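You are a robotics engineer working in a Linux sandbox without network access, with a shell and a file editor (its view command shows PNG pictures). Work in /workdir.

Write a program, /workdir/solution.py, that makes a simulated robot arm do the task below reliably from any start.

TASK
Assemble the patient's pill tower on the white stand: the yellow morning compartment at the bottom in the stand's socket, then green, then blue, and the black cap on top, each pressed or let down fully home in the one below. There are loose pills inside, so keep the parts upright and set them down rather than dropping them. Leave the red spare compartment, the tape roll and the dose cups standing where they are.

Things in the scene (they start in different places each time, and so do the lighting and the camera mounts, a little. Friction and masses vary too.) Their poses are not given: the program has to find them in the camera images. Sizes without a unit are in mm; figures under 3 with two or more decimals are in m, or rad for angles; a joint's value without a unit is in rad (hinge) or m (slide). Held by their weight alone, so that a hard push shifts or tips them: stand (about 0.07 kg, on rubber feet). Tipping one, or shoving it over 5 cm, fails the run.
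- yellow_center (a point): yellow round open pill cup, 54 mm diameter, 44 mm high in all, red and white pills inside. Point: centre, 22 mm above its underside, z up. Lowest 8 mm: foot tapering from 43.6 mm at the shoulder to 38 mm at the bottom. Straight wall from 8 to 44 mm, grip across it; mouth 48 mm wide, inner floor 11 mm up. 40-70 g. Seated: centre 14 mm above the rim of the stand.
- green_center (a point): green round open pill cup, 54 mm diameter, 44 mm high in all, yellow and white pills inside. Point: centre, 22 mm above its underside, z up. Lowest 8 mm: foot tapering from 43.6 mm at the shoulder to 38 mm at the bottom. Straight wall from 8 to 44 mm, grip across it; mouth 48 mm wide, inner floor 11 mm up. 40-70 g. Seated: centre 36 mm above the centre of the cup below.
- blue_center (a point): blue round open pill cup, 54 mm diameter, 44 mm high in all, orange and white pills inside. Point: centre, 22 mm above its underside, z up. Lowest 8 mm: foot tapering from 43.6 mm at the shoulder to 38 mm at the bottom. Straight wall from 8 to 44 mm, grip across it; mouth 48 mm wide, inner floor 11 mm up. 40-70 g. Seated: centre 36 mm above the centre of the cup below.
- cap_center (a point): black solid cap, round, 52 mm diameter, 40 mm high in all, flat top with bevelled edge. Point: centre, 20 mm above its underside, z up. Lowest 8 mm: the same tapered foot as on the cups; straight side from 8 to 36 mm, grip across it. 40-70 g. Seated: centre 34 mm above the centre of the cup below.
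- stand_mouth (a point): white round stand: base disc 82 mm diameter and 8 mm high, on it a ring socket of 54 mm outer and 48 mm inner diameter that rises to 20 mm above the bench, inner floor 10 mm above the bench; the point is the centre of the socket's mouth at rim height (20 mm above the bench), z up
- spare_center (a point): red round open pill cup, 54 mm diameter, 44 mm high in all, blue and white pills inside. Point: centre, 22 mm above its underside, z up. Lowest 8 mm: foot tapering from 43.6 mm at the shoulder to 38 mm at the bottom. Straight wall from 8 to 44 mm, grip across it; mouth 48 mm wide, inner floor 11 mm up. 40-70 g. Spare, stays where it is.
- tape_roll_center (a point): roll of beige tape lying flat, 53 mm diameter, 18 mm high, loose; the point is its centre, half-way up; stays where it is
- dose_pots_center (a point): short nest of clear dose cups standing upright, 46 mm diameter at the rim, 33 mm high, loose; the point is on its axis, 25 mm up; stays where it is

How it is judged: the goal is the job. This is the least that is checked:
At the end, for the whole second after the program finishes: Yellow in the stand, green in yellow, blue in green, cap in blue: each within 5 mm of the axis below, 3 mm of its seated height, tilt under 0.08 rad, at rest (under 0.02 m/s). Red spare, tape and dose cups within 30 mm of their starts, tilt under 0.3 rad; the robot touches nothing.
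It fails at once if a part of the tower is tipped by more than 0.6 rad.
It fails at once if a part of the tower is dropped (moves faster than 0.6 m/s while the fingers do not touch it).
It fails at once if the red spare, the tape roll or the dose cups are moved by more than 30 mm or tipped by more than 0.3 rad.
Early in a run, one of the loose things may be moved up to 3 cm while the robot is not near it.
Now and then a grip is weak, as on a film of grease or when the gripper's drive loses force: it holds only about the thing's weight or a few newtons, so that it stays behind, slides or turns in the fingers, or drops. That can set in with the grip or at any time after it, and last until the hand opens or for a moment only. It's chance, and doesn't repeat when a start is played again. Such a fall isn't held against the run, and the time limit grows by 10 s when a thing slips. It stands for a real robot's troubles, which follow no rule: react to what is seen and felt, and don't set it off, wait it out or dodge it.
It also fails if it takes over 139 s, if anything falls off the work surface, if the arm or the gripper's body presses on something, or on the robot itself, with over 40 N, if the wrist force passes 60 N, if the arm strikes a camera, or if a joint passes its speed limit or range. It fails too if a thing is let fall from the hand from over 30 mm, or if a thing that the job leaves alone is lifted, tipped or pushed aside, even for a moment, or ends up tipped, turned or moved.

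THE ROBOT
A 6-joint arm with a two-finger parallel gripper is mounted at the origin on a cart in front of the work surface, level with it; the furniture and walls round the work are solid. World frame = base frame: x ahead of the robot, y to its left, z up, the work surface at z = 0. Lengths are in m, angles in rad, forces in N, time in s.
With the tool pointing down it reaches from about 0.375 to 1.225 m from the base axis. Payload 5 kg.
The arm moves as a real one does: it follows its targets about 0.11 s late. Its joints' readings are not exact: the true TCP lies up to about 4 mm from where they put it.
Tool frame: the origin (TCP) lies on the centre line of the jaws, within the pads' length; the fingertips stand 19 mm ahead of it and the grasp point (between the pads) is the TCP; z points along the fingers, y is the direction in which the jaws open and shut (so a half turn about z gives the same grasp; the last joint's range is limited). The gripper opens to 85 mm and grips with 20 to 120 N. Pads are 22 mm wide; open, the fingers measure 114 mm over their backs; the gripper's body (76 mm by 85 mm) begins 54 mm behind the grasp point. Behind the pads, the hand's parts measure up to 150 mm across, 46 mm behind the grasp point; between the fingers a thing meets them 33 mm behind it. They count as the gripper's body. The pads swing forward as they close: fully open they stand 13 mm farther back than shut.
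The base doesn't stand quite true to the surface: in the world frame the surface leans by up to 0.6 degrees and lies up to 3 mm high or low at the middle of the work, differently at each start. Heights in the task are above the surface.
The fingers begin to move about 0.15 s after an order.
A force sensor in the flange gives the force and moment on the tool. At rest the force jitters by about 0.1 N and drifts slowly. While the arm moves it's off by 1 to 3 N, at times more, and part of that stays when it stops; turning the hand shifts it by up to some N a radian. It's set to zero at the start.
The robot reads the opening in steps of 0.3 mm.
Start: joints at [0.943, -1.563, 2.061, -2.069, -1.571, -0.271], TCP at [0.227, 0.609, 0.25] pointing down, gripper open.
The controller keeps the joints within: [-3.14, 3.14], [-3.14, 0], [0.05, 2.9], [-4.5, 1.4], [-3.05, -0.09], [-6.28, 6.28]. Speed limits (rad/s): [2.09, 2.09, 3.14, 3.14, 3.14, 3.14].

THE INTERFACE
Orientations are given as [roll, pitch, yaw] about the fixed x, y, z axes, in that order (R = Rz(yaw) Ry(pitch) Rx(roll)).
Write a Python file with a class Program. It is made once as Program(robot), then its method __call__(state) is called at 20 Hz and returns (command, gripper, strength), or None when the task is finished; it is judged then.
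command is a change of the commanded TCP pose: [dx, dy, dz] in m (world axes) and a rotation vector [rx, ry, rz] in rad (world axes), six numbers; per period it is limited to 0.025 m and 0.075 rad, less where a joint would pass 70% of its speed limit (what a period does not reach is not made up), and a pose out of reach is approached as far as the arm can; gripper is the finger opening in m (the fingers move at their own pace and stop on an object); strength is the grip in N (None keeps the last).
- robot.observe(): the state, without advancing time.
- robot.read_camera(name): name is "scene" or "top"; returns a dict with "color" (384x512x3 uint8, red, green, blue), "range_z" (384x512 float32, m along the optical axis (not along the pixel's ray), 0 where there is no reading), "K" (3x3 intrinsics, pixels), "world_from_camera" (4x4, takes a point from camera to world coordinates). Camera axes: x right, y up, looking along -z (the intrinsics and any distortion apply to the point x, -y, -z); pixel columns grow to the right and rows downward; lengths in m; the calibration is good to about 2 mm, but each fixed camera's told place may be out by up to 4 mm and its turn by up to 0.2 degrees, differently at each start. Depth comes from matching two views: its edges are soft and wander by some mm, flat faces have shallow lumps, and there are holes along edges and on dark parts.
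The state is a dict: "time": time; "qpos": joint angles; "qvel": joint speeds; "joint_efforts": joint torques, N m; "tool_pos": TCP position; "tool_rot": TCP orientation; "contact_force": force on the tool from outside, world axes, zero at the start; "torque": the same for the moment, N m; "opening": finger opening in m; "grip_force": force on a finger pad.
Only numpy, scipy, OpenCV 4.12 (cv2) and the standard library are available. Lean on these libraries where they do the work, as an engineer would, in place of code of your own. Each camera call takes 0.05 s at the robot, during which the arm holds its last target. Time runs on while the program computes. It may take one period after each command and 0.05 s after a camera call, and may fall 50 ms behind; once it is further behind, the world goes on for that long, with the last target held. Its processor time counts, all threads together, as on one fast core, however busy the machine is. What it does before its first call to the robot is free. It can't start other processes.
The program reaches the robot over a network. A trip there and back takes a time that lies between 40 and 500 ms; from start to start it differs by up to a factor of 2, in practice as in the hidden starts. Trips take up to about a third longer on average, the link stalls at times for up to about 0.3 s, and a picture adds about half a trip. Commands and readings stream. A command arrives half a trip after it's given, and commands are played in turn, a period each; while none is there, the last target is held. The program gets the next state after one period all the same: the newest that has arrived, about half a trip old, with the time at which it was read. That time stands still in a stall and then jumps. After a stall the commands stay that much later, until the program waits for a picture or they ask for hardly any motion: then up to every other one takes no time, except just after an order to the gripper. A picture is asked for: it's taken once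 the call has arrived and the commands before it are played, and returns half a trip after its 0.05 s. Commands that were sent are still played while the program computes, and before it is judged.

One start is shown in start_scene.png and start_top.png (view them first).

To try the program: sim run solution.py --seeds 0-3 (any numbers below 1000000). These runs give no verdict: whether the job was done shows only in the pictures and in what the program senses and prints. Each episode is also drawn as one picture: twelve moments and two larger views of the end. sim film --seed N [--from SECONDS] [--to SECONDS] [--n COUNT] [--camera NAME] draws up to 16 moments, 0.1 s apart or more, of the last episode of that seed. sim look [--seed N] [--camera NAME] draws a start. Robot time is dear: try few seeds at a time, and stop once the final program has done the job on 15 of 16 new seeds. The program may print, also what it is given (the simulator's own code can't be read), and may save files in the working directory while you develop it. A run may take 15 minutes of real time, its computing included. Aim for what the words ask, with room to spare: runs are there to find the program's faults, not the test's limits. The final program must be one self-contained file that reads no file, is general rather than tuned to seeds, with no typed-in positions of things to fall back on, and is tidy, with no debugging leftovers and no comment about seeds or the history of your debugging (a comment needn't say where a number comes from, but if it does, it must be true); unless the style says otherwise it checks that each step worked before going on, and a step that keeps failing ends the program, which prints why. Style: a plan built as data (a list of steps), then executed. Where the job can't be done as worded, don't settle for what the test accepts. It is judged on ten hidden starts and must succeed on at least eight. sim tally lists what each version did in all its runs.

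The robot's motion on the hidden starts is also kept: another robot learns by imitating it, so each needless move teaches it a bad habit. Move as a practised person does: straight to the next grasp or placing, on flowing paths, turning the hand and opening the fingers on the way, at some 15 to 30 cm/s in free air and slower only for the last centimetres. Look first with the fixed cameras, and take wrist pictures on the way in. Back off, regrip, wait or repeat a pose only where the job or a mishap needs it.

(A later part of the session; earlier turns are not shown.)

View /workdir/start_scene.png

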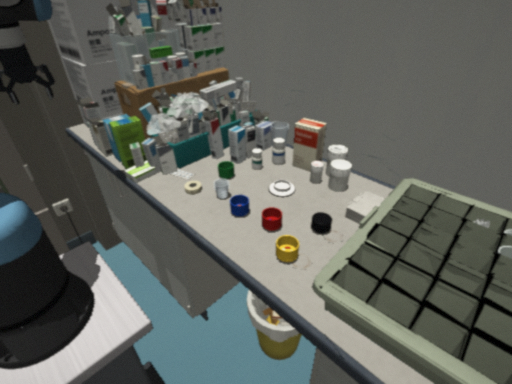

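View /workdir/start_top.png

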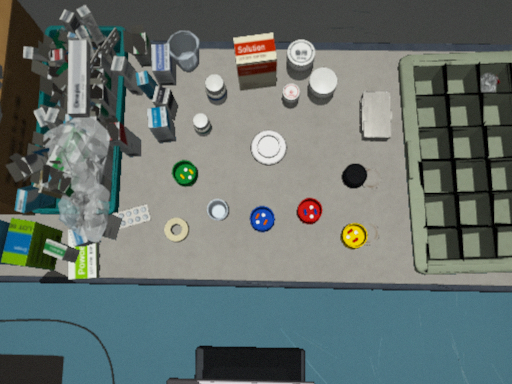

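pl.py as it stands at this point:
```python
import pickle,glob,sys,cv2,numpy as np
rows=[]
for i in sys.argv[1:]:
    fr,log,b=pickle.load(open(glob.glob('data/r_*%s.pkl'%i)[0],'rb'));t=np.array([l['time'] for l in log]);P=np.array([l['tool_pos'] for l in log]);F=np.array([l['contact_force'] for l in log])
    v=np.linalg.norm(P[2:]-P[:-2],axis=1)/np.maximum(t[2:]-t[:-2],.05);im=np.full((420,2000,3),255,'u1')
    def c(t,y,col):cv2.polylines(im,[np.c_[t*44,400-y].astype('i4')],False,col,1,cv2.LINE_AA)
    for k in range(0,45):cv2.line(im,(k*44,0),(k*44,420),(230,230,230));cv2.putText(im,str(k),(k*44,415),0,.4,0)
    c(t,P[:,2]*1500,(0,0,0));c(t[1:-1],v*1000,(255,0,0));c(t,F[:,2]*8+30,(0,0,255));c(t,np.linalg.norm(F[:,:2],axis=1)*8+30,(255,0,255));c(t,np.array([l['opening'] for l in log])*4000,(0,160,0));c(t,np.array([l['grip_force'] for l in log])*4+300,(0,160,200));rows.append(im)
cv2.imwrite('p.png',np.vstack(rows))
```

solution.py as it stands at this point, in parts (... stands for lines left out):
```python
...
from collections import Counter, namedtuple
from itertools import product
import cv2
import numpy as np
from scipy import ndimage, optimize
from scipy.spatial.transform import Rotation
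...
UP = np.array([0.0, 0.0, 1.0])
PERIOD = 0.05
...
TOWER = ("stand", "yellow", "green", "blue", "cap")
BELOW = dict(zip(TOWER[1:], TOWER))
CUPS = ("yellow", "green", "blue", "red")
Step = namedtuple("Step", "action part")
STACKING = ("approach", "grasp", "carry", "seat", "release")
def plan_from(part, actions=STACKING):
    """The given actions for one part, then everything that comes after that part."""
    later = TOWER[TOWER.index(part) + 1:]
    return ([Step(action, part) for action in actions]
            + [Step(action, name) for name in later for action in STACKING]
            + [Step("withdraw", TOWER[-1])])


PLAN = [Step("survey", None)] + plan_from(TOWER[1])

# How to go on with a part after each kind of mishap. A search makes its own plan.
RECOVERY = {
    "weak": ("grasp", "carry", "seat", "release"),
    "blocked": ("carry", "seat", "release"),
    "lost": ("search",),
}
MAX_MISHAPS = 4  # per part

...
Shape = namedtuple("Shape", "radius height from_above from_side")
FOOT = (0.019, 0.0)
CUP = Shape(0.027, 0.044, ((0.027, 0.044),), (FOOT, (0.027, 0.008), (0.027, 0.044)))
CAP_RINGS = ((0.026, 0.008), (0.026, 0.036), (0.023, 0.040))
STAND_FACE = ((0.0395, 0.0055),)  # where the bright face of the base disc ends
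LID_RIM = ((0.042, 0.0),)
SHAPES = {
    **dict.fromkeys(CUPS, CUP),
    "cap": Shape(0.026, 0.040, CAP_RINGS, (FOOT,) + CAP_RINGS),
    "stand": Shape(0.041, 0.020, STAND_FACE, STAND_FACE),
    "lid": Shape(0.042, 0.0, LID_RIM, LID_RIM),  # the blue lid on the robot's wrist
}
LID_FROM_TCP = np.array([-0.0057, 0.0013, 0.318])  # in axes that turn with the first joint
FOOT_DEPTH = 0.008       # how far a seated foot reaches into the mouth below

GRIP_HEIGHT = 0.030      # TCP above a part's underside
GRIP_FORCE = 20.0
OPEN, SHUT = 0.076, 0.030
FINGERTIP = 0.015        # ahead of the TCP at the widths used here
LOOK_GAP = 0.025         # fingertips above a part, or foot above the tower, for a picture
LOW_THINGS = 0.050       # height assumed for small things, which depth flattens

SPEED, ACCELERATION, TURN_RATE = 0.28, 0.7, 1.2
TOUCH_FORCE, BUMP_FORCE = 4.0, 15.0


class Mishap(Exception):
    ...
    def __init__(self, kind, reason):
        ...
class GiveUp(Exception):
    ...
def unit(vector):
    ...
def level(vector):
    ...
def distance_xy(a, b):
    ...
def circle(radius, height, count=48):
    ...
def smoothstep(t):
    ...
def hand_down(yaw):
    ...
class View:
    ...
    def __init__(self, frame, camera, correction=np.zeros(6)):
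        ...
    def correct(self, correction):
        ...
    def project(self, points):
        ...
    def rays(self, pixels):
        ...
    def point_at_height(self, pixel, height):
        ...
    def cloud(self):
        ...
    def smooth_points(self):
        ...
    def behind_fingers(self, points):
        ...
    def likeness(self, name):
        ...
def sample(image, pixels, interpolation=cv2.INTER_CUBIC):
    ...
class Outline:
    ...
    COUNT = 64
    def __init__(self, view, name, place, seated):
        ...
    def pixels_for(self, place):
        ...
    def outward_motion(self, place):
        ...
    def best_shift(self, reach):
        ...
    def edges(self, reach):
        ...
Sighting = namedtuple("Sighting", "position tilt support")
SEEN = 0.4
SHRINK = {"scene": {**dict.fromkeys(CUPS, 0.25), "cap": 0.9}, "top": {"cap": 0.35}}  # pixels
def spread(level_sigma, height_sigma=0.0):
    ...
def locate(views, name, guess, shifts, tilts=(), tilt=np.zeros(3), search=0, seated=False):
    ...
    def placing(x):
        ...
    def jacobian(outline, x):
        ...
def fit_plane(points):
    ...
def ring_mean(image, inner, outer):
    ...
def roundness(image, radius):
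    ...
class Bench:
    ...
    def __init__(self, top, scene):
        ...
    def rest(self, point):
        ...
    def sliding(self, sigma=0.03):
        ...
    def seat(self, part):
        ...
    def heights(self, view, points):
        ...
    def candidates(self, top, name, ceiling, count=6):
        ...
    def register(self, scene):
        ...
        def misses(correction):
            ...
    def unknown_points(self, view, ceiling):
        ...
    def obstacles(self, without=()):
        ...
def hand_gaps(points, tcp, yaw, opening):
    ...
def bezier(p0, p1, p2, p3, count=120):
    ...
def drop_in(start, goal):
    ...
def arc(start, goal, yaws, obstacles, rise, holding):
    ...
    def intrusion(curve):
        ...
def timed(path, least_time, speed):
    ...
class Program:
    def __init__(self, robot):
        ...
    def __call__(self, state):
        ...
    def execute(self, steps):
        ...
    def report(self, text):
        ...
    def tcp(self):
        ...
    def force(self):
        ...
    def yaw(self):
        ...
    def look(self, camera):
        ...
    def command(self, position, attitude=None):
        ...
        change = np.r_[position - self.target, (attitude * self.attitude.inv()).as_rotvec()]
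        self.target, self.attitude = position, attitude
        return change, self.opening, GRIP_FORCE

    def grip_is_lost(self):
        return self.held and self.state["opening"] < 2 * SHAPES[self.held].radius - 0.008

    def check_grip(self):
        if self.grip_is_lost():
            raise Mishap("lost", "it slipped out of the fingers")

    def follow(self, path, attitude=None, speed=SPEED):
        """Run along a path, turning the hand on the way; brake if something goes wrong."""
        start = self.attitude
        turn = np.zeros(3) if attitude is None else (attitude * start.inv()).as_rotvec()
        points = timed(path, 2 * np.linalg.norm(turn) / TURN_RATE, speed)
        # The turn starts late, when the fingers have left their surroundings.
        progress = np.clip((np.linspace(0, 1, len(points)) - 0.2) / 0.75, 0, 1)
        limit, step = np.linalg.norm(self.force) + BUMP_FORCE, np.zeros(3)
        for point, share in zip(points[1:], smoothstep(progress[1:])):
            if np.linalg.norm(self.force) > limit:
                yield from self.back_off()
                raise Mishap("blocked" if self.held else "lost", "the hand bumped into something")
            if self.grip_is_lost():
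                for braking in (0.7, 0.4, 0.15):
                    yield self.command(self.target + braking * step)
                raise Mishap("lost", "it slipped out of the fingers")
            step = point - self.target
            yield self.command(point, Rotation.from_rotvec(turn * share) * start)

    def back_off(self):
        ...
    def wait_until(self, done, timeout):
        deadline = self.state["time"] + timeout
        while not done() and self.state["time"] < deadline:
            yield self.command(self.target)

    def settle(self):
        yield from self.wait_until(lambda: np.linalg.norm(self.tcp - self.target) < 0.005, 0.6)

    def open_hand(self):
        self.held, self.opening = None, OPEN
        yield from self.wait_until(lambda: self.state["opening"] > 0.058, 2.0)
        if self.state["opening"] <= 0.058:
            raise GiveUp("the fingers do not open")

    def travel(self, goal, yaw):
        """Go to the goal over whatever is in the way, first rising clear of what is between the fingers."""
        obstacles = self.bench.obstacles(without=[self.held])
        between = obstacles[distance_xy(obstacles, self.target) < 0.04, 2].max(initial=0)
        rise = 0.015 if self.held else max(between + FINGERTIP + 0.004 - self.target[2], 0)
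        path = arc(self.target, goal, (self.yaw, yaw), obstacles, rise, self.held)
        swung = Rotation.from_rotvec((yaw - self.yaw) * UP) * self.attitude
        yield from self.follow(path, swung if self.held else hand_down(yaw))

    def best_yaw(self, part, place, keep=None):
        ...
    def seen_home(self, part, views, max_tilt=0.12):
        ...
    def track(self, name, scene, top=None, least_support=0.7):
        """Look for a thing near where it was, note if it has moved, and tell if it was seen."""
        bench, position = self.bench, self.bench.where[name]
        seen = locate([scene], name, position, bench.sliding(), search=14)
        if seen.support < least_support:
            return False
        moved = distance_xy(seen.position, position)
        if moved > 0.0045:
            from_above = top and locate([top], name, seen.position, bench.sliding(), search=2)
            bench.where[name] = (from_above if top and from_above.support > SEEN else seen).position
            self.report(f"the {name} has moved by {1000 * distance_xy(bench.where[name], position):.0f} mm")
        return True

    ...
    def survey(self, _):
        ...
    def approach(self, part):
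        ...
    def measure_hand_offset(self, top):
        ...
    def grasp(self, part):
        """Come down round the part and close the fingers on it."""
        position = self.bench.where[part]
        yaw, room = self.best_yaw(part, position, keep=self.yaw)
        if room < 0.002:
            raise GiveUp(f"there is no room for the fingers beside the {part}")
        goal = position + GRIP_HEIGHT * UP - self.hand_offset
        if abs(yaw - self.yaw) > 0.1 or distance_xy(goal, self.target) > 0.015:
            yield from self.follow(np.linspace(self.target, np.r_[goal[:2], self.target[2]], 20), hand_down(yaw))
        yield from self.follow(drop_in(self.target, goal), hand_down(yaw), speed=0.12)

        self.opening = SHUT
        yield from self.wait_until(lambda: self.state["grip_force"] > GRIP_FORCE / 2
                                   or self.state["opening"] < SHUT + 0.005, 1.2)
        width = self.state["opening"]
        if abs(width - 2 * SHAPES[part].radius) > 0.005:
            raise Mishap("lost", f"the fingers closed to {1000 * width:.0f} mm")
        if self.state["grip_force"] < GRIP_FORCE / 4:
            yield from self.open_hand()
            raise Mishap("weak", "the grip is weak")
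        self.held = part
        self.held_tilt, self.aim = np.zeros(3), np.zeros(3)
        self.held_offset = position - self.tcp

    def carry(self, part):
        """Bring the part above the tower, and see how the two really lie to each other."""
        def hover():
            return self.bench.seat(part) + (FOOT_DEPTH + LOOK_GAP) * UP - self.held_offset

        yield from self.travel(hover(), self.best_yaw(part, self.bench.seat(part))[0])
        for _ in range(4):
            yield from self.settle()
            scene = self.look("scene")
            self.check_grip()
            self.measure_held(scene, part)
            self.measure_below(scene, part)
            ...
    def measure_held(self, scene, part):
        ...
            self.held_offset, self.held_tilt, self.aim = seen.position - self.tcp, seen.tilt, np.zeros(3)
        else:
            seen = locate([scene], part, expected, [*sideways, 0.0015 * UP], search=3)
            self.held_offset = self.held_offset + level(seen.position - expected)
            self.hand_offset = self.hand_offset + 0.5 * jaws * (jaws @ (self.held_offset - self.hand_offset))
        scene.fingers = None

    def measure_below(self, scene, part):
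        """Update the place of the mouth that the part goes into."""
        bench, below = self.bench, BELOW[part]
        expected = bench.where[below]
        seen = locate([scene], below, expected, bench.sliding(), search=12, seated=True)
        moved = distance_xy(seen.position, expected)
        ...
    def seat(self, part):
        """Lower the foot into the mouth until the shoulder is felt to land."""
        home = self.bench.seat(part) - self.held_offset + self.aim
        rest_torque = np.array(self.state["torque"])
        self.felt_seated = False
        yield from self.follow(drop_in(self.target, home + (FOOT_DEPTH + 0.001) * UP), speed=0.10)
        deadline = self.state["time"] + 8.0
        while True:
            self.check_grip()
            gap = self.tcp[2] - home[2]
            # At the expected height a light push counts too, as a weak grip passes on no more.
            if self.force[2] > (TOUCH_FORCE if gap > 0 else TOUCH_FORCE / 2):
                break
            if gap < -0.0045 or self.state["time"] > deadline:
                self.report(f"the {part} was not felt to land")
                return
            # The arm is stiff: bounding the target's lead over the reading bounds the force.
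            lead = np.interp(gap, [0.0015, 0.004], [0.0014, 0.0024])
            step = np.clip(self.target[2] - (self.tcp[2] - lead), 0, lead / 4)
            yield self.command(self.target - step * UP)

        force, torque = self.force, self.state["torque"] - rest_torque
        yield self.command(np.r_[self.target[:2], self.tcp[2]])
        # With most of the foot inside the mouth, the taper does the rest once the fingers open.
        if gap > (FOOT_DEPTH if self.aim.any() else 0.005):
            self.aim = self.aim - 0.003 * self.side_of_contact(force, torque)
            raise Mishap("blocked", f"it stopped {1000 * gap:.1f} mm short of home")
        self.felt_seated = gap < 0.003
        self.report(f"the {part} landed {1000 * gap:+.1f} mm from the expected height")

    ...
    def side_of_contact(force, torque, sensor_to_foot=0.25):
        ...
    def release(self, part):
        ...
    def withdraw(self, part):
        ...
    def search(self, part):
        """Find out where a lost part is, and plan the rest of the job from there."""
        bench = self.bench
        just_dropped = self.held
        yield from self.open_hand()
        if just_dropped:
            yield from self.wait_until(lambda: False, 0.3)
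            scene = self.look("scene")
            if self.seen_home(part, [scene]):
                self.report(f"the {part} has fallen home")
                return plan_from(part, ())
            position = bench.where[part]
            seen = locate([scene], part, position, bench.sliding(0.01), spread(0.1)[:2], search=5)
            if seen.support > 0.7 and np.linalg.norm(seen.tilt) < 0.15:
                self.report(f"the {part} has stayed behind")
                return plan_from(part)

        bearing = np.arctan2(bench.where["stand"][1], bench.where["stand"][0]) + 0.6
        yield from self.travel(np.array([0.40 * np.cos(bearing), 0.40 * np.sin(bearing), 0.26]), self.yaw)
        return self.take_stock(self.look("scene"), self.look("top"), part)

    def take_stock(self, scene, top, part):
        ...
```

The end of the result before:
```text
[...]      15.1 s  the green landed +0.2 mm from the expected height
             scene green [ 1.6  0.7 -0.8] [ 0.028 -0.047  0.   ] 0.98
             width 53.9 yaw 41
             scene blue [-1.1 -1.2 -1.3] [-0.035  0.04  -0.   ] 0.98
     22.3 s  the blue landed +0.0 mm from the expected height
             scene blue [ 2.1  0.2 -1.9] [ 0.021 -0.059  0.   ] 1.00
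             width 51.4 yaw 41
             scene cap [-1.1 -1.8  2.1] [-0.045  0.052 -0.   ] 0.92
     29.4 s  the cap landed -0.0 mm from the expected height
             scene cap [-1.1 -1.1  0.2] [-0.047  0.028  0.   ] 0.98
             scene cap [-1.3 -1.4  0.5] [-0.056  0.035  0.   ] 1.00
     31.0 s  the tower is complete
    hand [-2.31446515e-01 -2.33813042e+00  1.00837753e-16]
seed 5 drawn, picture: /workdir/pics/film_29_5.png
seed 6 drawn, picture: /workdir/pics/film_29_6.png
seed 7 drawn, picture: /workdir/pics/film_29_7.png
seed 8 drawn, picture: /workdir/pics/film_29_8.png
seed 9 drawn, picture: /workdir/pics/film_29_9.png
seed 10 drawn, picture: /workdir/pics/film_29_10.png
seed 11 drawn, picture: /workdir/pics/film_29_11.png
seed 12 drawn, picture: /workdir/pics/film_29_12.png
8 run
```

```bash
cd /workdir; cat > tr.py <<'E'
import pickle,glob,sys,numpy as np
np.set_printoptions(precision=1,suppress=True,linewidth=200)
a=sys.argv[1:]
for i,t0,t1,k in zip(a[::4],a[1::4],a[2::4],a[3::4]):
    fr,log,b=pickle.load(open(glob.glob('data/r_*%s.pkl'%i)[0],'rb'));print(i)
    for l in [l for l in log if float(t0)<l['time']<float(t1)][::int(k)]:print(' %.2f'%l['time'],l['cmd']*1e3,l['tool_pos']*1e3,l['contact_force'],l['torque']*100,'%.1f %.1f'%(l['opening']*1e3,l['grip_force']))
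E
python3 tr.py 640210 28 30.6 2 518289 13.6 14.9 2 436324 32.2 33.5 2 041063 5.0 6.5 1 436324 12.6 14 1 491904 12.7 13.8 1 181332 13.4 14 1; python3 - <<'E'
import cv2,numpy as np
cv2.imwrite('h.png',np.vstack([np.hstack([cv2.imread('pics/film_29_%d.png'%i)[760:1080,760:1080] for i in r]) for r in((5,6,7,8),(9,10,11,12))]).repeat(3,0).repeat(3,1)[::2,::2])
E
```

View /workdir/h.png

```text
640210
 28.03 [632.2 -99.4 162.2] [632.2 -99.3 179.5] [ 0.4 -2.2  1.2] [-2.  -0.4 -1.3] 51.1 9.2
 28.13 [632.2 -99.4 158.7] [632.3 -99.4 174. ] [-0.3 -1.8 -0.1] [-2.2 -1.4 -0.2] 51.1 9.2
 28.23 [632.2 -99.4 158.5] [632.2 -99.4 166.6] [-0.2 -0.7 -0.7] [-1.3 -1.9 -0.6] 51.1 9.2
 28.33 [632.2 -99.4 158. ] [632.  -99.4 160.4] [ 0.9 -2.2 -0.4] [-1.9 -2.5 -1.5] 51.1 9.2
 28.43 [632.2 -99.4 156.8] [632.1 -99.4 158.7] [ 0.  -2.2 -0.5] [-2.7 -1.9 -1.3] 51.1 9.2
 28.53 [632.2 -99.4 155.8] [632.2 -99.4 158.2] [ 0.2 -2.4  0.1] [-2.1 -2.  -0.9] 51.1 9.2
 28.62 [632.2 -99.4 155.1] [632.2 -99.4 157.5] [ 0.5 -1.1 -0.2] [-1.2 -2.  -1.6] 51.1 9.2
 28.73 [632.2 -99.4 153.9] [632.2 -99.4 156.2] [ 0.  -1.7 -0.2] [-1.  -0.8 -1.2] 51.1 9.2
 28.82 [632.2 -99.4 153. ] [632.2 -99.4 155.4] [ 0.6 -1.6 -0.1] [-1.8 -1.3 -1.2] 51.1 9.2
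 28.93 [632.2 -99.4 152.1] [632.2 -99.4 154.5] [ 0.3 -2.3  0.3] [-1.5 -2.  -1.2] 51.1 9.2
 29.03 [632.2 -99.4 151. ] [632.2 -99.4 153.4] [ 0.7 -2.4  0.2] [-1.9 -1.3 -0.9] 51.1 9.2
 29.12 [632.2 -99.4 150.5] [632.2 -99.4 152.5] [ 0.4 -1.9  0.1] [-1.7 -3.  -0.7] 51.1 9.2
 29.23 [632.2 -99.4 149.9] [632.2 -99.4 151.4] [ 0.7 -1.5 -0. ] [-1.3 -1.2 -1. ] 51.1 9.3
 29.32 [632.2 -99.4 149.5] [632.2 -99.4 150.9] [ 0.3 -1.9  1.4] [ 4.7  3.1 -1.2] 51.1 9.3
 29.43 [632.2 -99.4 148.8] [632.2 -99.4 150.2] [ 0.6 -1.9  1.6] [ 4.2  3.3 -1.6] 51.1 9.2
 29.52 [632.2 -99.4 148.4] [632.2 -99.4 149.8] [ 0.6 -1.5  1.2] [ 4.8  2.8 -1.3] 51.1 9.2
 29.63 [632.2 -99.4 147.8] [632.2 -99.4 149.2] [-0.  -1.7  1.3] [ 5.4  4.2 -0.3] 51.1 9.2
 29.73 [632.2 -99.4 147.3] [632.2 -99.4 148.7] [ 0.3 -2.1  1. ] [ 4.2  3.1 -1. ] 51.1 9.2
 29.82 [632.2 -99.4 146.7] [632.2 -99.4 148.1] [ 0.1 -1.6  1.2] [ 4.8  3.1 -1. ] 51.1 9.2
 29.93 [632.2 -99.4 146.2] [632.2 -99.4 147.6] [-0.  -1.8  1.3] [ 3.3  2.5 -0.6] 51.1 9.2
 30.02 [632.2 -99.4 145.7] [632.2 -99.4 147.1] [ 0.4 -2.   1.2] [ 3.7  3.3 -0.7] 51.1 9.2
 30.13 [632.2 -99.4 145.1] [632.2 -99.4 146.5] [-0.1 -1.5  0.9] [ 4.4  3.5 -0.4] 51.1 9.2
 30.23 [632.2 -99.4 144.6] [632.2 -99.4 146. ] [ 0.  -1.2  1.4] [ 4.5  3.3 -0.3] 51.1 9.2
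 30.33 [632.2 -99.4 145.7] [632.3 -99.4 145.5] [-1.1 -1.4  6.2] [23.  38.4 -0.4] 50.9 26.0
 30.43 [632.2 -99.4 145.7] [632.5 -99.5 145.3] [-1.3 -1.5  8.3] [20.7 56.3 -1.1] 50.9 26.4
 30.53 [632.2 -99.4 145.7] [632.3 -99.5 145.7] [ 0.4 -1.9  0.9] [-2.9 -4.3 -0.3] 50.9 25.6
518289
 13.62 [614.4 -52.7  85.3] [614.3 -52.6  90. ] [ 1.8  0.5 -1.2] [  1.3 -11.8  -1.4] 52.2 30.0
 13.71 [614.4 -52.7  84.6] [614.2 -52.6  86.4] [ 2.   0.1 -1. ] [  2.4 -12.   -2.4] 52.2 30.0
 13.81 [614.4 -52.7  83.4] [614.3 -52.6  85.4] [ 2.8 -0.2 -0.3] [  1.9 -13.6  -2.2] 52.2 30.0
 13.91 [614.4 -52.7  82.2] [614.3 -52.6  84.6] [ 2.5 -0.1  0.2] [  2.1 -13.   -2.3] 52.2 30.0
 14.02 [614.4 -52.7  81.1] [614.4 -52.6  83.4] [ 2.6 -0.   0.3] [  2.8 -11.9  -1.7] 52.2 30.0
 14.11 [614.4 -52.7  79.9] [614.3 -52.6  82.3] [ 1.8  0.3 -0. ] [  2.5 -11.3  -2.3] 52.2 30.0
 14.22 [614.4 -52.7  78.7] [614.4 -52.6  81.1] [1.8 0.1 0.1] [  3.4 -12.1  -1.9] 52.2 30.0
 14.31 [614.4 -52.7  77.8] [614.4 -52.6  80. ] [ 2.6 -0.  -0.1] [  2.6 -13.8  -2.4] 52.2 30.0
 14.41 [614.4 -52.7  77.1] [614.4 -52.6  78.9] [2.5 0.1 0.2] [  2.5 -11.5  -2.1] 52.2 30.0
 14.52 [614.4 -52.7  78.5] [614.9 -52.8  78.4] [-2.9  2.6 20.1] [101.2 150.9   0.7] 52.2 32.5
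 14.61 [614.4 -52.7  78.5] [615.1 -52.9  78.5] [1.7 0.6 9.8] [31.5 11.5 -4. ] 52.2 31.3
 14.71 [614.4 -52.7  78.5] [614.8 -52.8  78.8] [2.9 0.1 3.1] [  6.4 -31.4  -2.8] 52.2 30.5
 14.81 [614.4 -52.7  78.9] [614.4 -52.7  78.6] [ 1.8 -0.2  0.3] [  1.7 -11.   -1. ] 63.9 0.0
436324
 32.22 [618.1 -13.7 156.5] [618.  -13.7 161.8] [-1.6  0.4 -0.1] [ 2.2 -0.6  1.9] 50.6 27.4
 32.32 [618.1 -13.7 155.9] [617.9 -13.7 157.6] [-1.  -0.  -0.6] [ 2.7 -1.6  1.6] 50.6 27.4
 32.42 [618.1 -13.7 154.7] [618.  -13.7 156.5] [-1.7  0.3  0.5] [ 2.4 -0.9  1.3] 50.6 27.4
 32.52 [618.1 -13.7 153.5] [618.1 -13.7 155.9] [-1.9  0.6 -0.3] [ 2.  -1.7  1.4] 50.6 27.4
 32.60 [618.1 -13.7 152.6] [618.1 -13.7 155. ] [-1.5  0.4 -0. ] [ 2.4 -0.9  1.6] 50.6 27.4
 32.72 [618.1 -13.7 151.4] [618.1 -13.7 153.7] [-1.4  0.7  0.2] [ 2.5 -1.   1.6] 50.6 27.4
 32.81 [618.1 -13.7 150.4] [618.1 -13.7 152.8] [-1.2  0.7  0.7] [ 2.2 -1.6  1.6] 50.6 27.4
 32.92 [618.1 -13.7 149.2] [618.1 -13.7 151.6] [-1.3  0.9 -0.1] [ 2.1 -1.   1.8] 50.6 27.4
 33.02 [618.1 -13.7 148.5] [618.1 -13.7 150.6] [-2.1  1.1  3.7] [14.5 16.4  1.5] 50.6 27.9
 33.11 [618.1 -13.7 150.3] [618.6 -13.8 150.2] [-6.1  1.9 18.5] [ 73.4 128.2   2.6] 50.6 29.3
 33.20 [618.1 -13.7 150.3] [619.  -13.9 150.2] [-6.8  3.4 21.8] [ 93.9 168.1   3.3] 50.6 29.7
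 33.31 [618.1 -13.7 150.3] [618.5 -13.8 150.5] [-1.   0.1  3.3] [ -8.9 -15.2   1.7] 50.6 27.8
 33.42 [618.1 -13.7 150.9] [618.2 -13.7 150.4] [-1.4  0.2  0.2] [2.1 0.3 1.5] 60.1 0.0
041063
 5.03 [492.3 -48.4  31.8] [492.1 -48.4  32.1] [ 1.  -1.   0.5] [-2.  -3.7  2. ] 75.9 0.0
 5.10 [492.3 -48.4  31.8] [492.2 -48.4  31.9] [ 1.2 -0.7  0.2] [-2.4 -5.   2.2] 73.7 0.0
 5.14 [492.3 -48.4  31.8] [492.2 -48.4  31.8] [ 0.8 -0.7  0.2] [-2.6 -3.3  1.8] 68.0 0.0
 5.19 [492.3 -48.4  31.8] [492.2 -48.4  31.8] [ 1.  -0.6  0.4] [-2.2 -3.4  2.4] 60.9 0.0
 5.23 [492.3 -48.4  31.8] [492.2 -48.4  31.8] [-0.3  0.1  3.1] [19.9 35.8  1.7] 54.7 2.2
 5.29 [492.3 -48.4  32.1] [492.5 -48.5  32. ] [-1.1  0.7  8.8] [36.1 69.4  2.2] 54.1 19.5
 5.33 [492.3 -48.4  33.2] [492.5 -48.5  32. ] [-1.4  0.3  8.3] [32.2 61.   2.4] 54.1 19.5
 5.39 [492.3 -48.4  35.8] [492.5 -48.5  32. ] [-1.1  0.2  8. ] [31.5 59.2  2.2] 54.1 19.5
 5.44 [492.3 -48.4  40. ] [492.5 -48.5  32.1] [ 0.8 -0.7  0.1] [-2.9  4.  22.1] 52.5 17.5
 5.50 [492.5 -48.5  44.9] [492.3 -48.4  32.2] [ 1.2 -0.6 -0.4] [-1.4 -2.9  1.7] 52.5 16.4
 5.54 [493.7 -48.6  49.9] [492.2 -48.4  32.9] [ 1.1 -1.  -0. ] [-0.8 -2.8  1.9] 52.5 4.6
 5.60 [497.  -48.8  54.7] [492.1 -48.4  35.1] [ 0.9 -1.1 -1.1] [-1.6 -6.4  3.5] 52.5 3.6
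 5.65 [502.7 -49.3  59.7] [492.1 -48.4  38.3] [ 1.1 -0.1 -1. ] [2.9 0.8 3.4] 52.5 3.2
 5.69 [510.6 -50.   64.6] [492.3 -48.4  41.7] [-0.2  0.1  0.1] [4.7 5.6 3.1] 52.5 2.9
 5.74 [520.5 -50.9  69.6] [493.3 -48.4  46.2] [-0.5 -0.3 -0.1] [ 4.8 13.2  1.8] 52.5 2.5
 5.79 [532.1 -51.9  74.4] [495.6 -48.6  50.9] [-1.5 -1.3 -0.2] [ 5.8 19.2  2.5] 52.5 2.2
 5.84 [544.9 -53.   78.9] [499.7 -49.   55.7] [-1.1 -0.8 -0.9] [ 5.8 19.8  2.9] 52.5 2.7
 5.89 [558.2 -54.1  82.8] [506.  -49.5  60.7] [ 0.6 -1.6 -1.2] [ 2.4 17.9  2.7] 52.2 3.2
 5.94 [571.7 -55.3  85.9] [514.3 -50.3  65.6] [-0.7  0.5  0.6] [ 2.6 12.5  2.5] 46.2 0.0
 5.99 [581.1 -56.1  88.2] [524.5 -51.2  70.5] [-0.   0.9  0.2] [0.5 8.4 3.3] 38.4 0.0
 6.04 [586.5 -56.5  89.4] [536.1 -52.3  75.2] [ 0.9 -1.4 -0.2] [-0.2  4.5  2.9] 31.0 0.0
 6.08 [588.5 -56.7  89.9] [546.6 -53.2  78.8] [-0.4 -2.1  3.6] [-2.2  0.3  3.2] 29.9 0.0
 6.13 [588.5 -56.7  89.9] [559.4 -54.4  82.6] [ 2.  -1.1  1.1] [ -3.5 -16.8   3.9] 29.9 0.0
 6.19 [588.5 -56.7  89.9] [572.4 -55.6  86.1] [ 1.5 -1.   0.8] [ -3.9 -28.1   3.5] 29.9 0.0
 6.24 [588.5 -56.7  89.9] [580.3 -56.3  88.1] [ 3.2 -0.5  2.1] [ -4.7 -31.8   4.7] 29.9 0.0
 6.29 [588.5 -56.7  89.9] [585.  -56.7  89.3] [ 3.1 -1.3  1.1] [ -4.4 -26.7   3.5] 29.9 0.0
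 6.34 [588.5 -56.7  89.9] [587.2 -56.8  89.7] [ 1.8 -0.8  0.4] [ -2.1 -15.6   4.4] 29.9 0.0
 6.39 [588.5 -56.7  89.9] [588.  -56.8  89.8] [ 1.3 -1.4  0. ] [-0.9 -8.3  3.5] 31.3 0.0
 6.44 [588.5 -56.7  89.9] [588.4 -56.7  89.9] [ 1.2 -1.1 -0. ] [-1.3 -5.4  3. ] 38.4 0.0
 6.49 [588.5 -56.7  89.9] [588.4 -56.7  89.9] [ 1.2 -1.2 -0.1] [-1.9 -3.9  3. ] 45.7 0.0
436324
 12.61 [494.6 -41.3  27.2] [494.4 -41.3  29.2] [-0.9 -0.1 -0.2] [ 2.  -1.2  1.4] 75.9 0.0
 12.68 [494.6 -41.3  27.2] [494.4 -41.3  27.8] [-1.6  0.4 -0. ] [ 1.7 -1.2  2. ] 75.9 0.0
 12.72 [494.6 -41.3  27.2] [494.5 -41.3  27.4] [-1.3  0.3  0.1] [ 2.5 -0.5  1.5] 75.9 0.0
 12.78 [494.6 -41.3  27.2] [494.5 -41.3  27.3] [-1.5  0.2 -0.2] [ 2.3 -2.   1.1] 73.7 0.0
 12.82 [494.6 -41.3  27.2] [494.5 -41.3  27.2] [-0.7  0.1  0.5] [ 2.8 -1.4  1.1] 68.0 0.0
 12.88 [494.6 -41.3  27.2] [494.6 -41.3  27.2] [-1.4  0.4  0.2] [ 2.3 -1.6  1.2] 59.6 0.0
 12.93 [494.6 -41.3  27.5] [494.6 -41.3  27.3] [-3.8  1.4 11.3] [32.8 71.4  1.3] 54.4 19.2
 12.97 [494.6 -41.3  28.5] [494.7 -41.4  27.4] [-2.7  1.3  6.1] [24.4 46.4  0.9] 54.1 19.9
 13.02 [494.6 -41.3  30.9] [494.7 -41.4  27.4] [-2.6  1.6  6.1] [20.7 39.9  0.9] 54.1 20.0
 13.07 [494.6 -41.3  35. ] [494.7 -41.4  27.4] [-1.8  1.   3.7] [13.2 16.1  1.5] 54.1 20.4
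 13.11 [494.7 -41.3  40.6] [494.7 -41.3  27.5] [-1.4  0.5  0.5] [ 4.1  2.9 -2.7] 54.1 19.9
 13.11 [495.6 -41.1  47.8] [494.7 -41.3  27.5] [-1.4  0.5  0.5] [ 4.1  2.9 -2.7] 54.1 19.9
 13.22 [498.2 -40.5  56.1] [494.4 -41.2  29.8] [-1.6  0.4 -0.8] [2.1 0.3 1.6] 52.5 4.8
 13.27 [503.2 -39.4  65.1] [494.5 -41.3  32.2] [-1.6 -0.1  0.7] [-1.2 -0.7  2.4] 52.5 3.4
 13.32 [510.5 -37.8  74.4] [494.5 -41.3  34.4] [-1.2  0.4 -1.7] [-0.7 -3.   1.4] 52.5 3.2
 13.38 [519.7 -35.7  83.3] [494.6 -41.1  38.8] [-1.5  0.2 -2. ] [2.9 7.2 1.3] 52.5 2.7
 13.43 [530.  -33.4  91.5] [495.4 -40.9  44.5] [-0.9  0.6 -2. ] [ 3.1 13.   1.6] 52.5 2.2
 13.47 [541.1 -31.   98.8] [497.5 -40.4  51.8] [-3.3 -0.3 -1.5] [ 2.  17.5  1. ] 52.5 1.5
 13.52 [552.6 -28.4 105.1] [500.7 -39.8  58.6] [-3.2 -1.4  0.6] [-1.1 16.7  0.9] 50.9 0.0
 13.57 [560.7 -26.6 109.6] [507.6 -38.4  68.8] [-2.6 -1.  -0. ] [-1.8 14.3  1.7] 41.9 0.0
 13.62 [565.3 -25.6 112.1] [515.6 -36.7  77.6] [-3.3  0.3  0. ] [-1.1 10.9  1.4] 34.0 0.0
 13.68 [567.  -25.2 113.1] [525.  -34.8  86.1] [-2.3  0.6  0.1] [-1.3  7.5  1.9] 30.2 0.0
 13.71 [567.  -25.2 113.1] [531.8 -33.3  91.3] [-2.9 -0.3  0.2] [0.5 5.1 1.8] 29.9 0.0
 13.77 [567.  -25.2 113.1] [544.2 -30.7  99.6] [-1.3  1.4  1.3] [  2.4 -11.    1.8] 29.9 0.0
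 13.82 [567.  -25.2 113.1] [553.4 -28.7 105.3] [-1.9  1.4  1.8] [  4.6 -21.5   2.6] 29.9 0.0
 13.88 [567.  -25.2 113.1] [561.  -27.  109.8] [1.3 1.1 0.7] [  6.2 -23.5   1.8] 29.9 0.0
 13.93 [567.  -25.2 113.1] [564.6 -26.1 111.8] [-0.3  1.   0.6] [  4.7 -17.7   2.3] 29.9 0.0
 13.97 [567.  -25.2 113.1] [566.2 -25.6 112.7] [-0.3  0.5  0.3] [ 4.6 -9.1  1.7] 29.9 0.0
491904
 12.72 [488.2 -35.6  33.2] [488.1 -35.6  33.3] [ 4.6 -2.  -0.2] [ -5.4 -17.1  -2.9] 75.9 0.0
 12.78 [488.2 -35.6  33.2] [488.2 -35.6  33.2] [ 4.5 -2.   0.1] [ -4.8 -17.3  -3.5] 69.1 0.0
 12.82 [488.2 -35.6  33.2] [488.2 -35.6  33.2] [ 5.  -1.9  0.2] [ -4.4 -17.3  -3.4] 62.0 0.0
 12.87 [488.2 -35.6  33.2] [488.2 -35.6  33.2] [ 5.5 -3.5  1.7] [-38.8 -42.2  -3.8] 56.0 0.6
 12.92 [488.2 -35.6  33.4] [488.4 -35.7  33.4] [ 2.2 -1.   8.6] [40.7 62.4 -1.7] 54.1 19.4
 12.97 [488.2 -35.6  34.6] [488.4 -35.7  33.4] [ 2.9 -1.   7.6] [29.8 45.3 -2.3] 54.1 19.6
 13.01 [488.2 -35.6  37.2] [488.4 -35.7  33.4] [ 3.2 -1.4  7.8] [29.  43.5 -2.4] 54.1 19.6
 13.07 [488.2 -35.6  41.4] [488.4 -35.7  33.4] [ 4.4 -5.  -0.7] [-56.6 -14.1   7.3] 52.2 15.0
 13.12 [488.4 -35.6  46.2] [488.2 -35.6  33.4] [ 4.6 -2.1 -0.4] [ -3.5 -15.3  -3.1] 52.5 16.2
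 13.16 [489.6 -35.7  51.1] [488.1 -35.6  33.7] [ 4.9 -2.3 -0.7] [ -5.1 -17.1  -3.6] 52.5 4.5
 13.22 [492.7 -35.7  55.9] [488.1 -35.6  35.6] [ 4.5 -2.7 -1.3] [ -6.8 -17.2  -2.7] 52.5 2.9
 13.28 [498.  -35.9  61.2] [488.1 -35.6  38.4] [ 4.3 -1.9 -2.5] [ -6.3 -14.9  -2.8] 52.5 2.7
 13.32 [505.3 -36.   66.9] [488.2 -35.5  41.6] [ 4.7 -2.7 -1.2] [-2.6 -9.7 -3.1] 52.5 2.4
 13.38 [514.5 -36.2  73. ] [489.  -35.5  46.7] [ 4.1 -1.3 -1.5] [-2.6 -3.9 -3.5] 52.5 2.0
 13.43 [525.3 -36.5  79.4] [490.9 -35.6  51.4] [ 3.7 -1.1 -0.1] [-2.   2.  -2.9] 52.5 1.8
 13.47 [537.3 -36.8  85.8] [493.7 -35.6  55.5] [ 2.3 -1.5 -0.3] [-2.9  4.7 -2.9] 52.5 1.7
 13.53 [549.8 -37.   92. ] [499.9 -35.8  61.7] [ 2.5 -1.2 -1.2] [-0.4  5.3 -3.1] 52.2 1.7
 13.57 [558.6 -37.2  96.4] [506.  -36.   66.4] [ 2.5 -1.5 -1.1] [-5.9  0.5 -2.7] 46.0 0.0
 13.62 [563.6 -37.4  98.8] [516.6 -36.3  73.5] [ 2.3 -2.2 -1.8] [-6.6 -4.4 -2.8] 37.0 0.0
 13.68 [565.5 -37.4  99.8] [527.2 -36.6  79.8] [ 4.3 -1.8  0.1] [-6.  -5.7 -3. ] 30.5 0.0
 13.72 [565.5 -37.4  99.8] [538.7 -36.9  86. ] [ 3.3 -1.8 -0. ] [ -5.7 -26.   -2.4] 29.9 0.0
 13.78 [565.5 -37.4  99.8] [549.1 -37.3  91.5] [ 5.6 -2.8  2. ] [ -6.4 -38.3  -3.1] 29.9 0.0
181332
 13.43 [652.3 -14.7 117.8] [621.   12.  114.4] [-2.7 -0.7 -1. ] [-1.7 -8.9 -4.1] 52.2 21.1
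 13.50 [654.3 -16.4 115.2] [632.1   2.7 118. ] [-1.6 -2.  -0.2] [ -4.4 -10.7  -4.1] 52.2 21.1
 13.54 [655. -17. 113.] [638.1  -2.4 119.2] [-2.6 -1.2 -0.3] [ -5.6 -12.8  -4.2] 52.2 21.1
 13.59 [655.2 -17.1 112. ] [644.2  -7.6 119.5] [-3.3 -3.2 -0.9] [ -7.8 -14.6  -4.3] 52.2 21.1
 13.62 [655.2 -17.1 111.7] [647.5 -10.4 119.1] [-1.8 -3.4  0.9] [ -9.3 -16.9  -2.8] 52.2 21.1
 13.68 [655.2 -17.1 111.7] [651.6 -13.9 117.2] [-1.5 -2.3 -0.3] [ -8.9 -14.5  -4. ] 52.2 22.5
 13.75 [655.2 -17.1 111.7] [653.9 -16.  114.5] [-2.1 -2.  -1. ] [-3.9 -9.9 -4.4] 52.5 5.8
 13.80 [655.  -17.1 111.6] [654.6 -16.7 113. ] [-2.5 -2.  -0.6] [-0.5 -5.8 -3.9] 52.5 4.3
```

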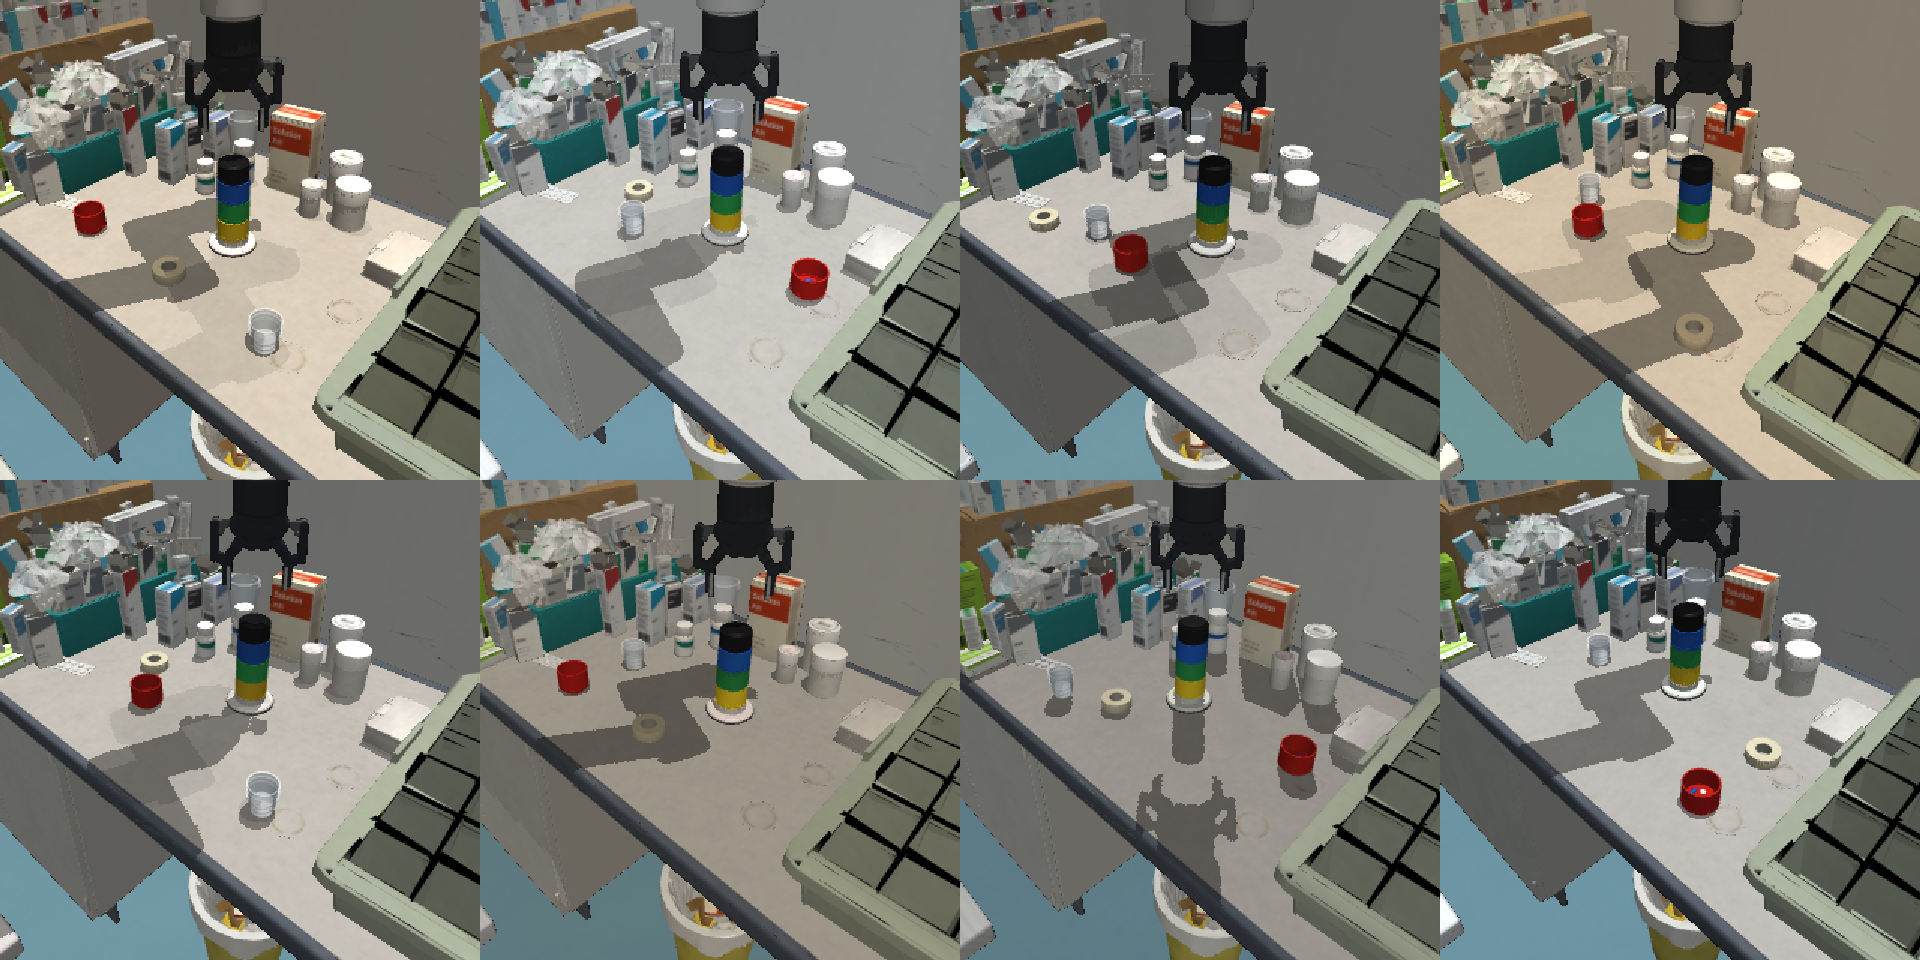

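```bash
cd /workdir; cat ed.py - > e2.py <<'E'
rep('''    "weak": ("grasp", "carry", "seat", "release"),''','''    "weak": ("put_back", "grasp", "carry", "seat", "release"),''')
rep("LOOK_GAP = 0.025         # fingertips above a part, or foot above the tower, for a picture\n",
"""LOOK_GAP = 0.025         # fingertips above a part for the picture before the grasp
HOVER = 0.022            # a held part above its seat for the picture before seating
LIFT = 0.022             # straight rise before a part is moved sideways
""")
rep("GRIP_FORCE = 20.0\n","GRIP_FORCE, WEAK_GRIP = 20.0, 6.0\n")
rep("(FOOT_DEPTH + LOOK_GAP) * UP","HOVER * UP")
rep("rise = 0.015 if","rise = LIFT if")
rep('''            if self.grip_is_lost():
                for''','''            if self.grip_is_weak_at_lift_off():
                raise Mishap("weak", "the grip has gone weak")
            if self.grip_is_lost():
                for''')
rep('''    def check_grip(self):''','''    def grip_is_weak_at_lift_off(self):
        return (self.held and self.state["grip_force"] < WEAK_GRIP
                and np.linalg.norm(self.target + self.held_offset - self.bench.where[self.held]) < LIFT + 0.004)

    def check_grip(self):''')
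rep('''        if self.state["grip_force"] < GRIP_FORCE / 4:
            yield from self.open_hand()
            raise Mishap("weak", "the grip is weak")
''','')
rep('''        self.held_offset = position - self.tcp
''','''        self.held_offset = position - self.tcp
        if self.state["grip_force"] < WEAK_GRIP:
            raise Mishap("weak", "the grip is weak")

    def put_back(self, part):
        """Set a badly held part down where it was taken from, and let go."""
        home = self.bench.where[part] - self.held_offset
        yield from self.follow(np.linspace(self.target, np.r_[home[:2], self.target[2]], 5))
        yield from self.feel_down(home[2], beyond=-0.001)
        yield from self.open_hand()
''')
between("        deadline = self.state[\"time\"] + 8.0","        # With most of the foot",'''        gap = yield from self.feel_down(home[2], beyond=0.0045)
        if gap is None:
            self.report(f"the {part} was not felt to land")
            return
        force, torque = self.force, self.state["torque"] - rest_torque
''')
rep('''    def open_hand(self):''','''    def feel_down(self, height, beyond):
        """Lower the held part until it is pushed back; return how far above the height that was.

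        Returns None if nothing was felt by `beyond` below the height.
        """
        deadline = self.state["time"] + 8.0
        while self.tcp[2] > height - beyond and self.state["time"] < deadline:
            self.check_grip()
            gap = self.tcp[2] - height
            # At the expected height a light push counts too, as a weak grip passes on no more.
            if self.force[2] > (TOUCH_FORCE if gap > 0 else TOUCH_FORCE / 2):
                yield self.command(np.r_[self.target[:2], self.tcp[2]])
                return gap
            # The arm is stiff: bounding the target's lead over the reading bounds the force.
            lead = np.interp(gap, [0.0015, 0.004], [0.0014, 0.0024])
            step = np.clip(self.target[2] - (self.tcp[2] - lead), 0, lead / 4)
            yield self.command(self.target - step * UP)
        return None

    def open_hand(self):''')
rep('''            from_above = top and locate([top], name, seen.position, bench.sliding(), search=2)
            bench.where[name] = (from_above if top and from_above.support > SEEN else seen).position
''','''            from_above = locate([top or self.look("top")], name, seen.position, bench.sliding(), search=2)
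            bench.where[name] = (from_above if from_above.support > SEEN else seen).position
''')
rep(" or distance_xy(goal, self.target) > 0.015:",":")
rep('''                self.report(f"the {part} has stayed behind")
''','''                self.report(f"the {part} has stayed behind")
                bench.where[part] = locate([scene], part, seen.position, bench.sliding(), search=2).position
''')
save()
E
python3 e2.py
cat > fault.py <<'E'
exec(open('/workdir/dev.py').read())
_D=Program
class Program(_D):
    used=set()
    def once(s,k):
        if k in s.used:return False
        s.used=s.used|{k};print('   >>> inject',k);return True
    def __call__(s,st):
        if s.held=='yellow' and 0.012<s.target[2]+s.held_offset[2]-s.bench.where['yellow'][2] and s.once('weak'):st=dict(st,grip_force=3.)
        if s.held=='green' and distance_xy(s.target,s.bench.where['green'])>.05 and s.once('drop'):s.k=4
        c=super().__call__(st)
        if getattr(s,'k',0):
            s.k-=1;c=(c[0],.06,c[2])
        return c
    def seat(s,part):
        if part=='blue' and s.once('offset'):s.bench.where['green']=s.bench.where['green']+[.0053,.0053,0];s.measure_below=lambda *a:None
        yield from super().seat(part)
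    def grasp(s,part):
        if part=='cap' and s.once('tilt'):
            s.__dict__.pop('measure_below',None)
            H=globals()['hand_down'];globals()['hand_down']=lambda y:H(y)*Rotation.from_rotvec([0,.25,0])
            yield from super().grasp(part);globals()['hand_down']=H
            yield from s.follow(np.linspace(s.target,s.target+.03*UP,9));yield from s.follow(np.linspace(s.target,s.target,3),H(s.yaw))
        else: yield from super().grasp(part)
E
sim run fault.py --seeds 13-16 | grep -v '^             \(scene\|top\) .* \[0. 0. 0.\] '
```

```text
seed 13: ran (6.7 s, 0.17 s of it while the program computed)
  peaks (forces smoothed over 0.04 s; joint_speed as a share of its limit): {'wrist_N': 5.58, 'joint_speed': 0.3}
  printed:
    id 1799222126622746096
      3.9 s  the cap has moved by 25 mm
             width 52.2 yaw 40
       >>> inject weak
      5.3 s  carry yellow: the grip has gone weak
      5.3 s  put_back yellow: the grip has gone weak
      5.3 s  put_back yellow: the grip has gone weak
      5.3 s  put_back yellow: the grip has gone weak
      5.3 s  put_back yellow: the grip has gone weak
      5.3 s  stopped: the yellow keeps going wrong
    hand [ 2.66088211 -2.20464206  0.        ]
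seed 14: ran (6.04 s, 0.17 s of it while the program computed)
  peaks (forces smoothed over 0.04 s; joint_speed as a share of its limit): {'wrist_N': 5.25, 'joint_speed': 0.29}
  printed:
    id 1799222126657334925
             width 52.2 yaw 40
       >>> inject weak
      4.7 s  carry yellow: the grip has gone weak
      4.7 s  put_back yellow: the grip has gone weak
      4.7 s  put_back yellow: the grip has gone weak
      4.7 s  put_back yellow: the grip has gone weak
      4.7 s  put_back yellow: the grip has gone weak
      4.7 s  stopped: the yellow keeps going wrong
    hand [0.09048353 1.69945881 0.        ]
seed 15: ran (6.27 s, 0.24 s of it while the program computed)
  peaks (forces smoothed over 0.04 s; joint_speed as a share of its limit): {'wrist_N': 6.44, 'joint_speed': 0.28}
  printed:
    id 1799222126548281791
      3.2 s  the stand has moved by 27 mm
             width 53.0 yaw 39
       >>> inject weak
      4.8 s  carry yellow: the grip has gone weak
      4.8 s  put_back yellow: the grip has gone weak
      4.8 s  put_back yellow: the grip has gone weak
      4.8 s  put_back yellow: the grip has gone weak
      4.8 s  put_back yellow: the grip has gone weak
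      4.8 s  stopped: the yellow keeps going wrong
    hand [ 1.89137024 -0.66801318  0.        ]
seed 16: ran (7.28 s, 0.16 s of it while the program computed)
  peaks (forces smoothed over 0.04 s; joint_speed as a share of its limit): {'wrist_N': 6.02, 'joint_speed': 0.36}
  printed:
    id 1799222126600707656
      4.5 s  the stand has moved by 30 mm
             width 53.3 yaw 42
       >>> inject weak
      5.9 s  carry yellow: the grip has gone weak
      5.9 s  put_back yellow: the grip has gone weak
      5.9 s  put_back yellow: the grip has gone weak
      5.9 s  put_back yellow: the grip has gone weak
      5.9 s  put_back yellow: the grip has gone weak
      5.9 s  stopped: the yellow keeps going wrong
    hand [-2.48677817 -6.11792676  0.        ]
seed 13 drawn, picture: /workdir/pics/film_33_13.png
seed 14 drawn, picture: /workdir/pics/film_33_14.png
seed 15 drawn, picture: /workdir/pics/film_33_15.png
seed 16 drawn, picture: /workdir/pics/film_33_16.png
4 run
```

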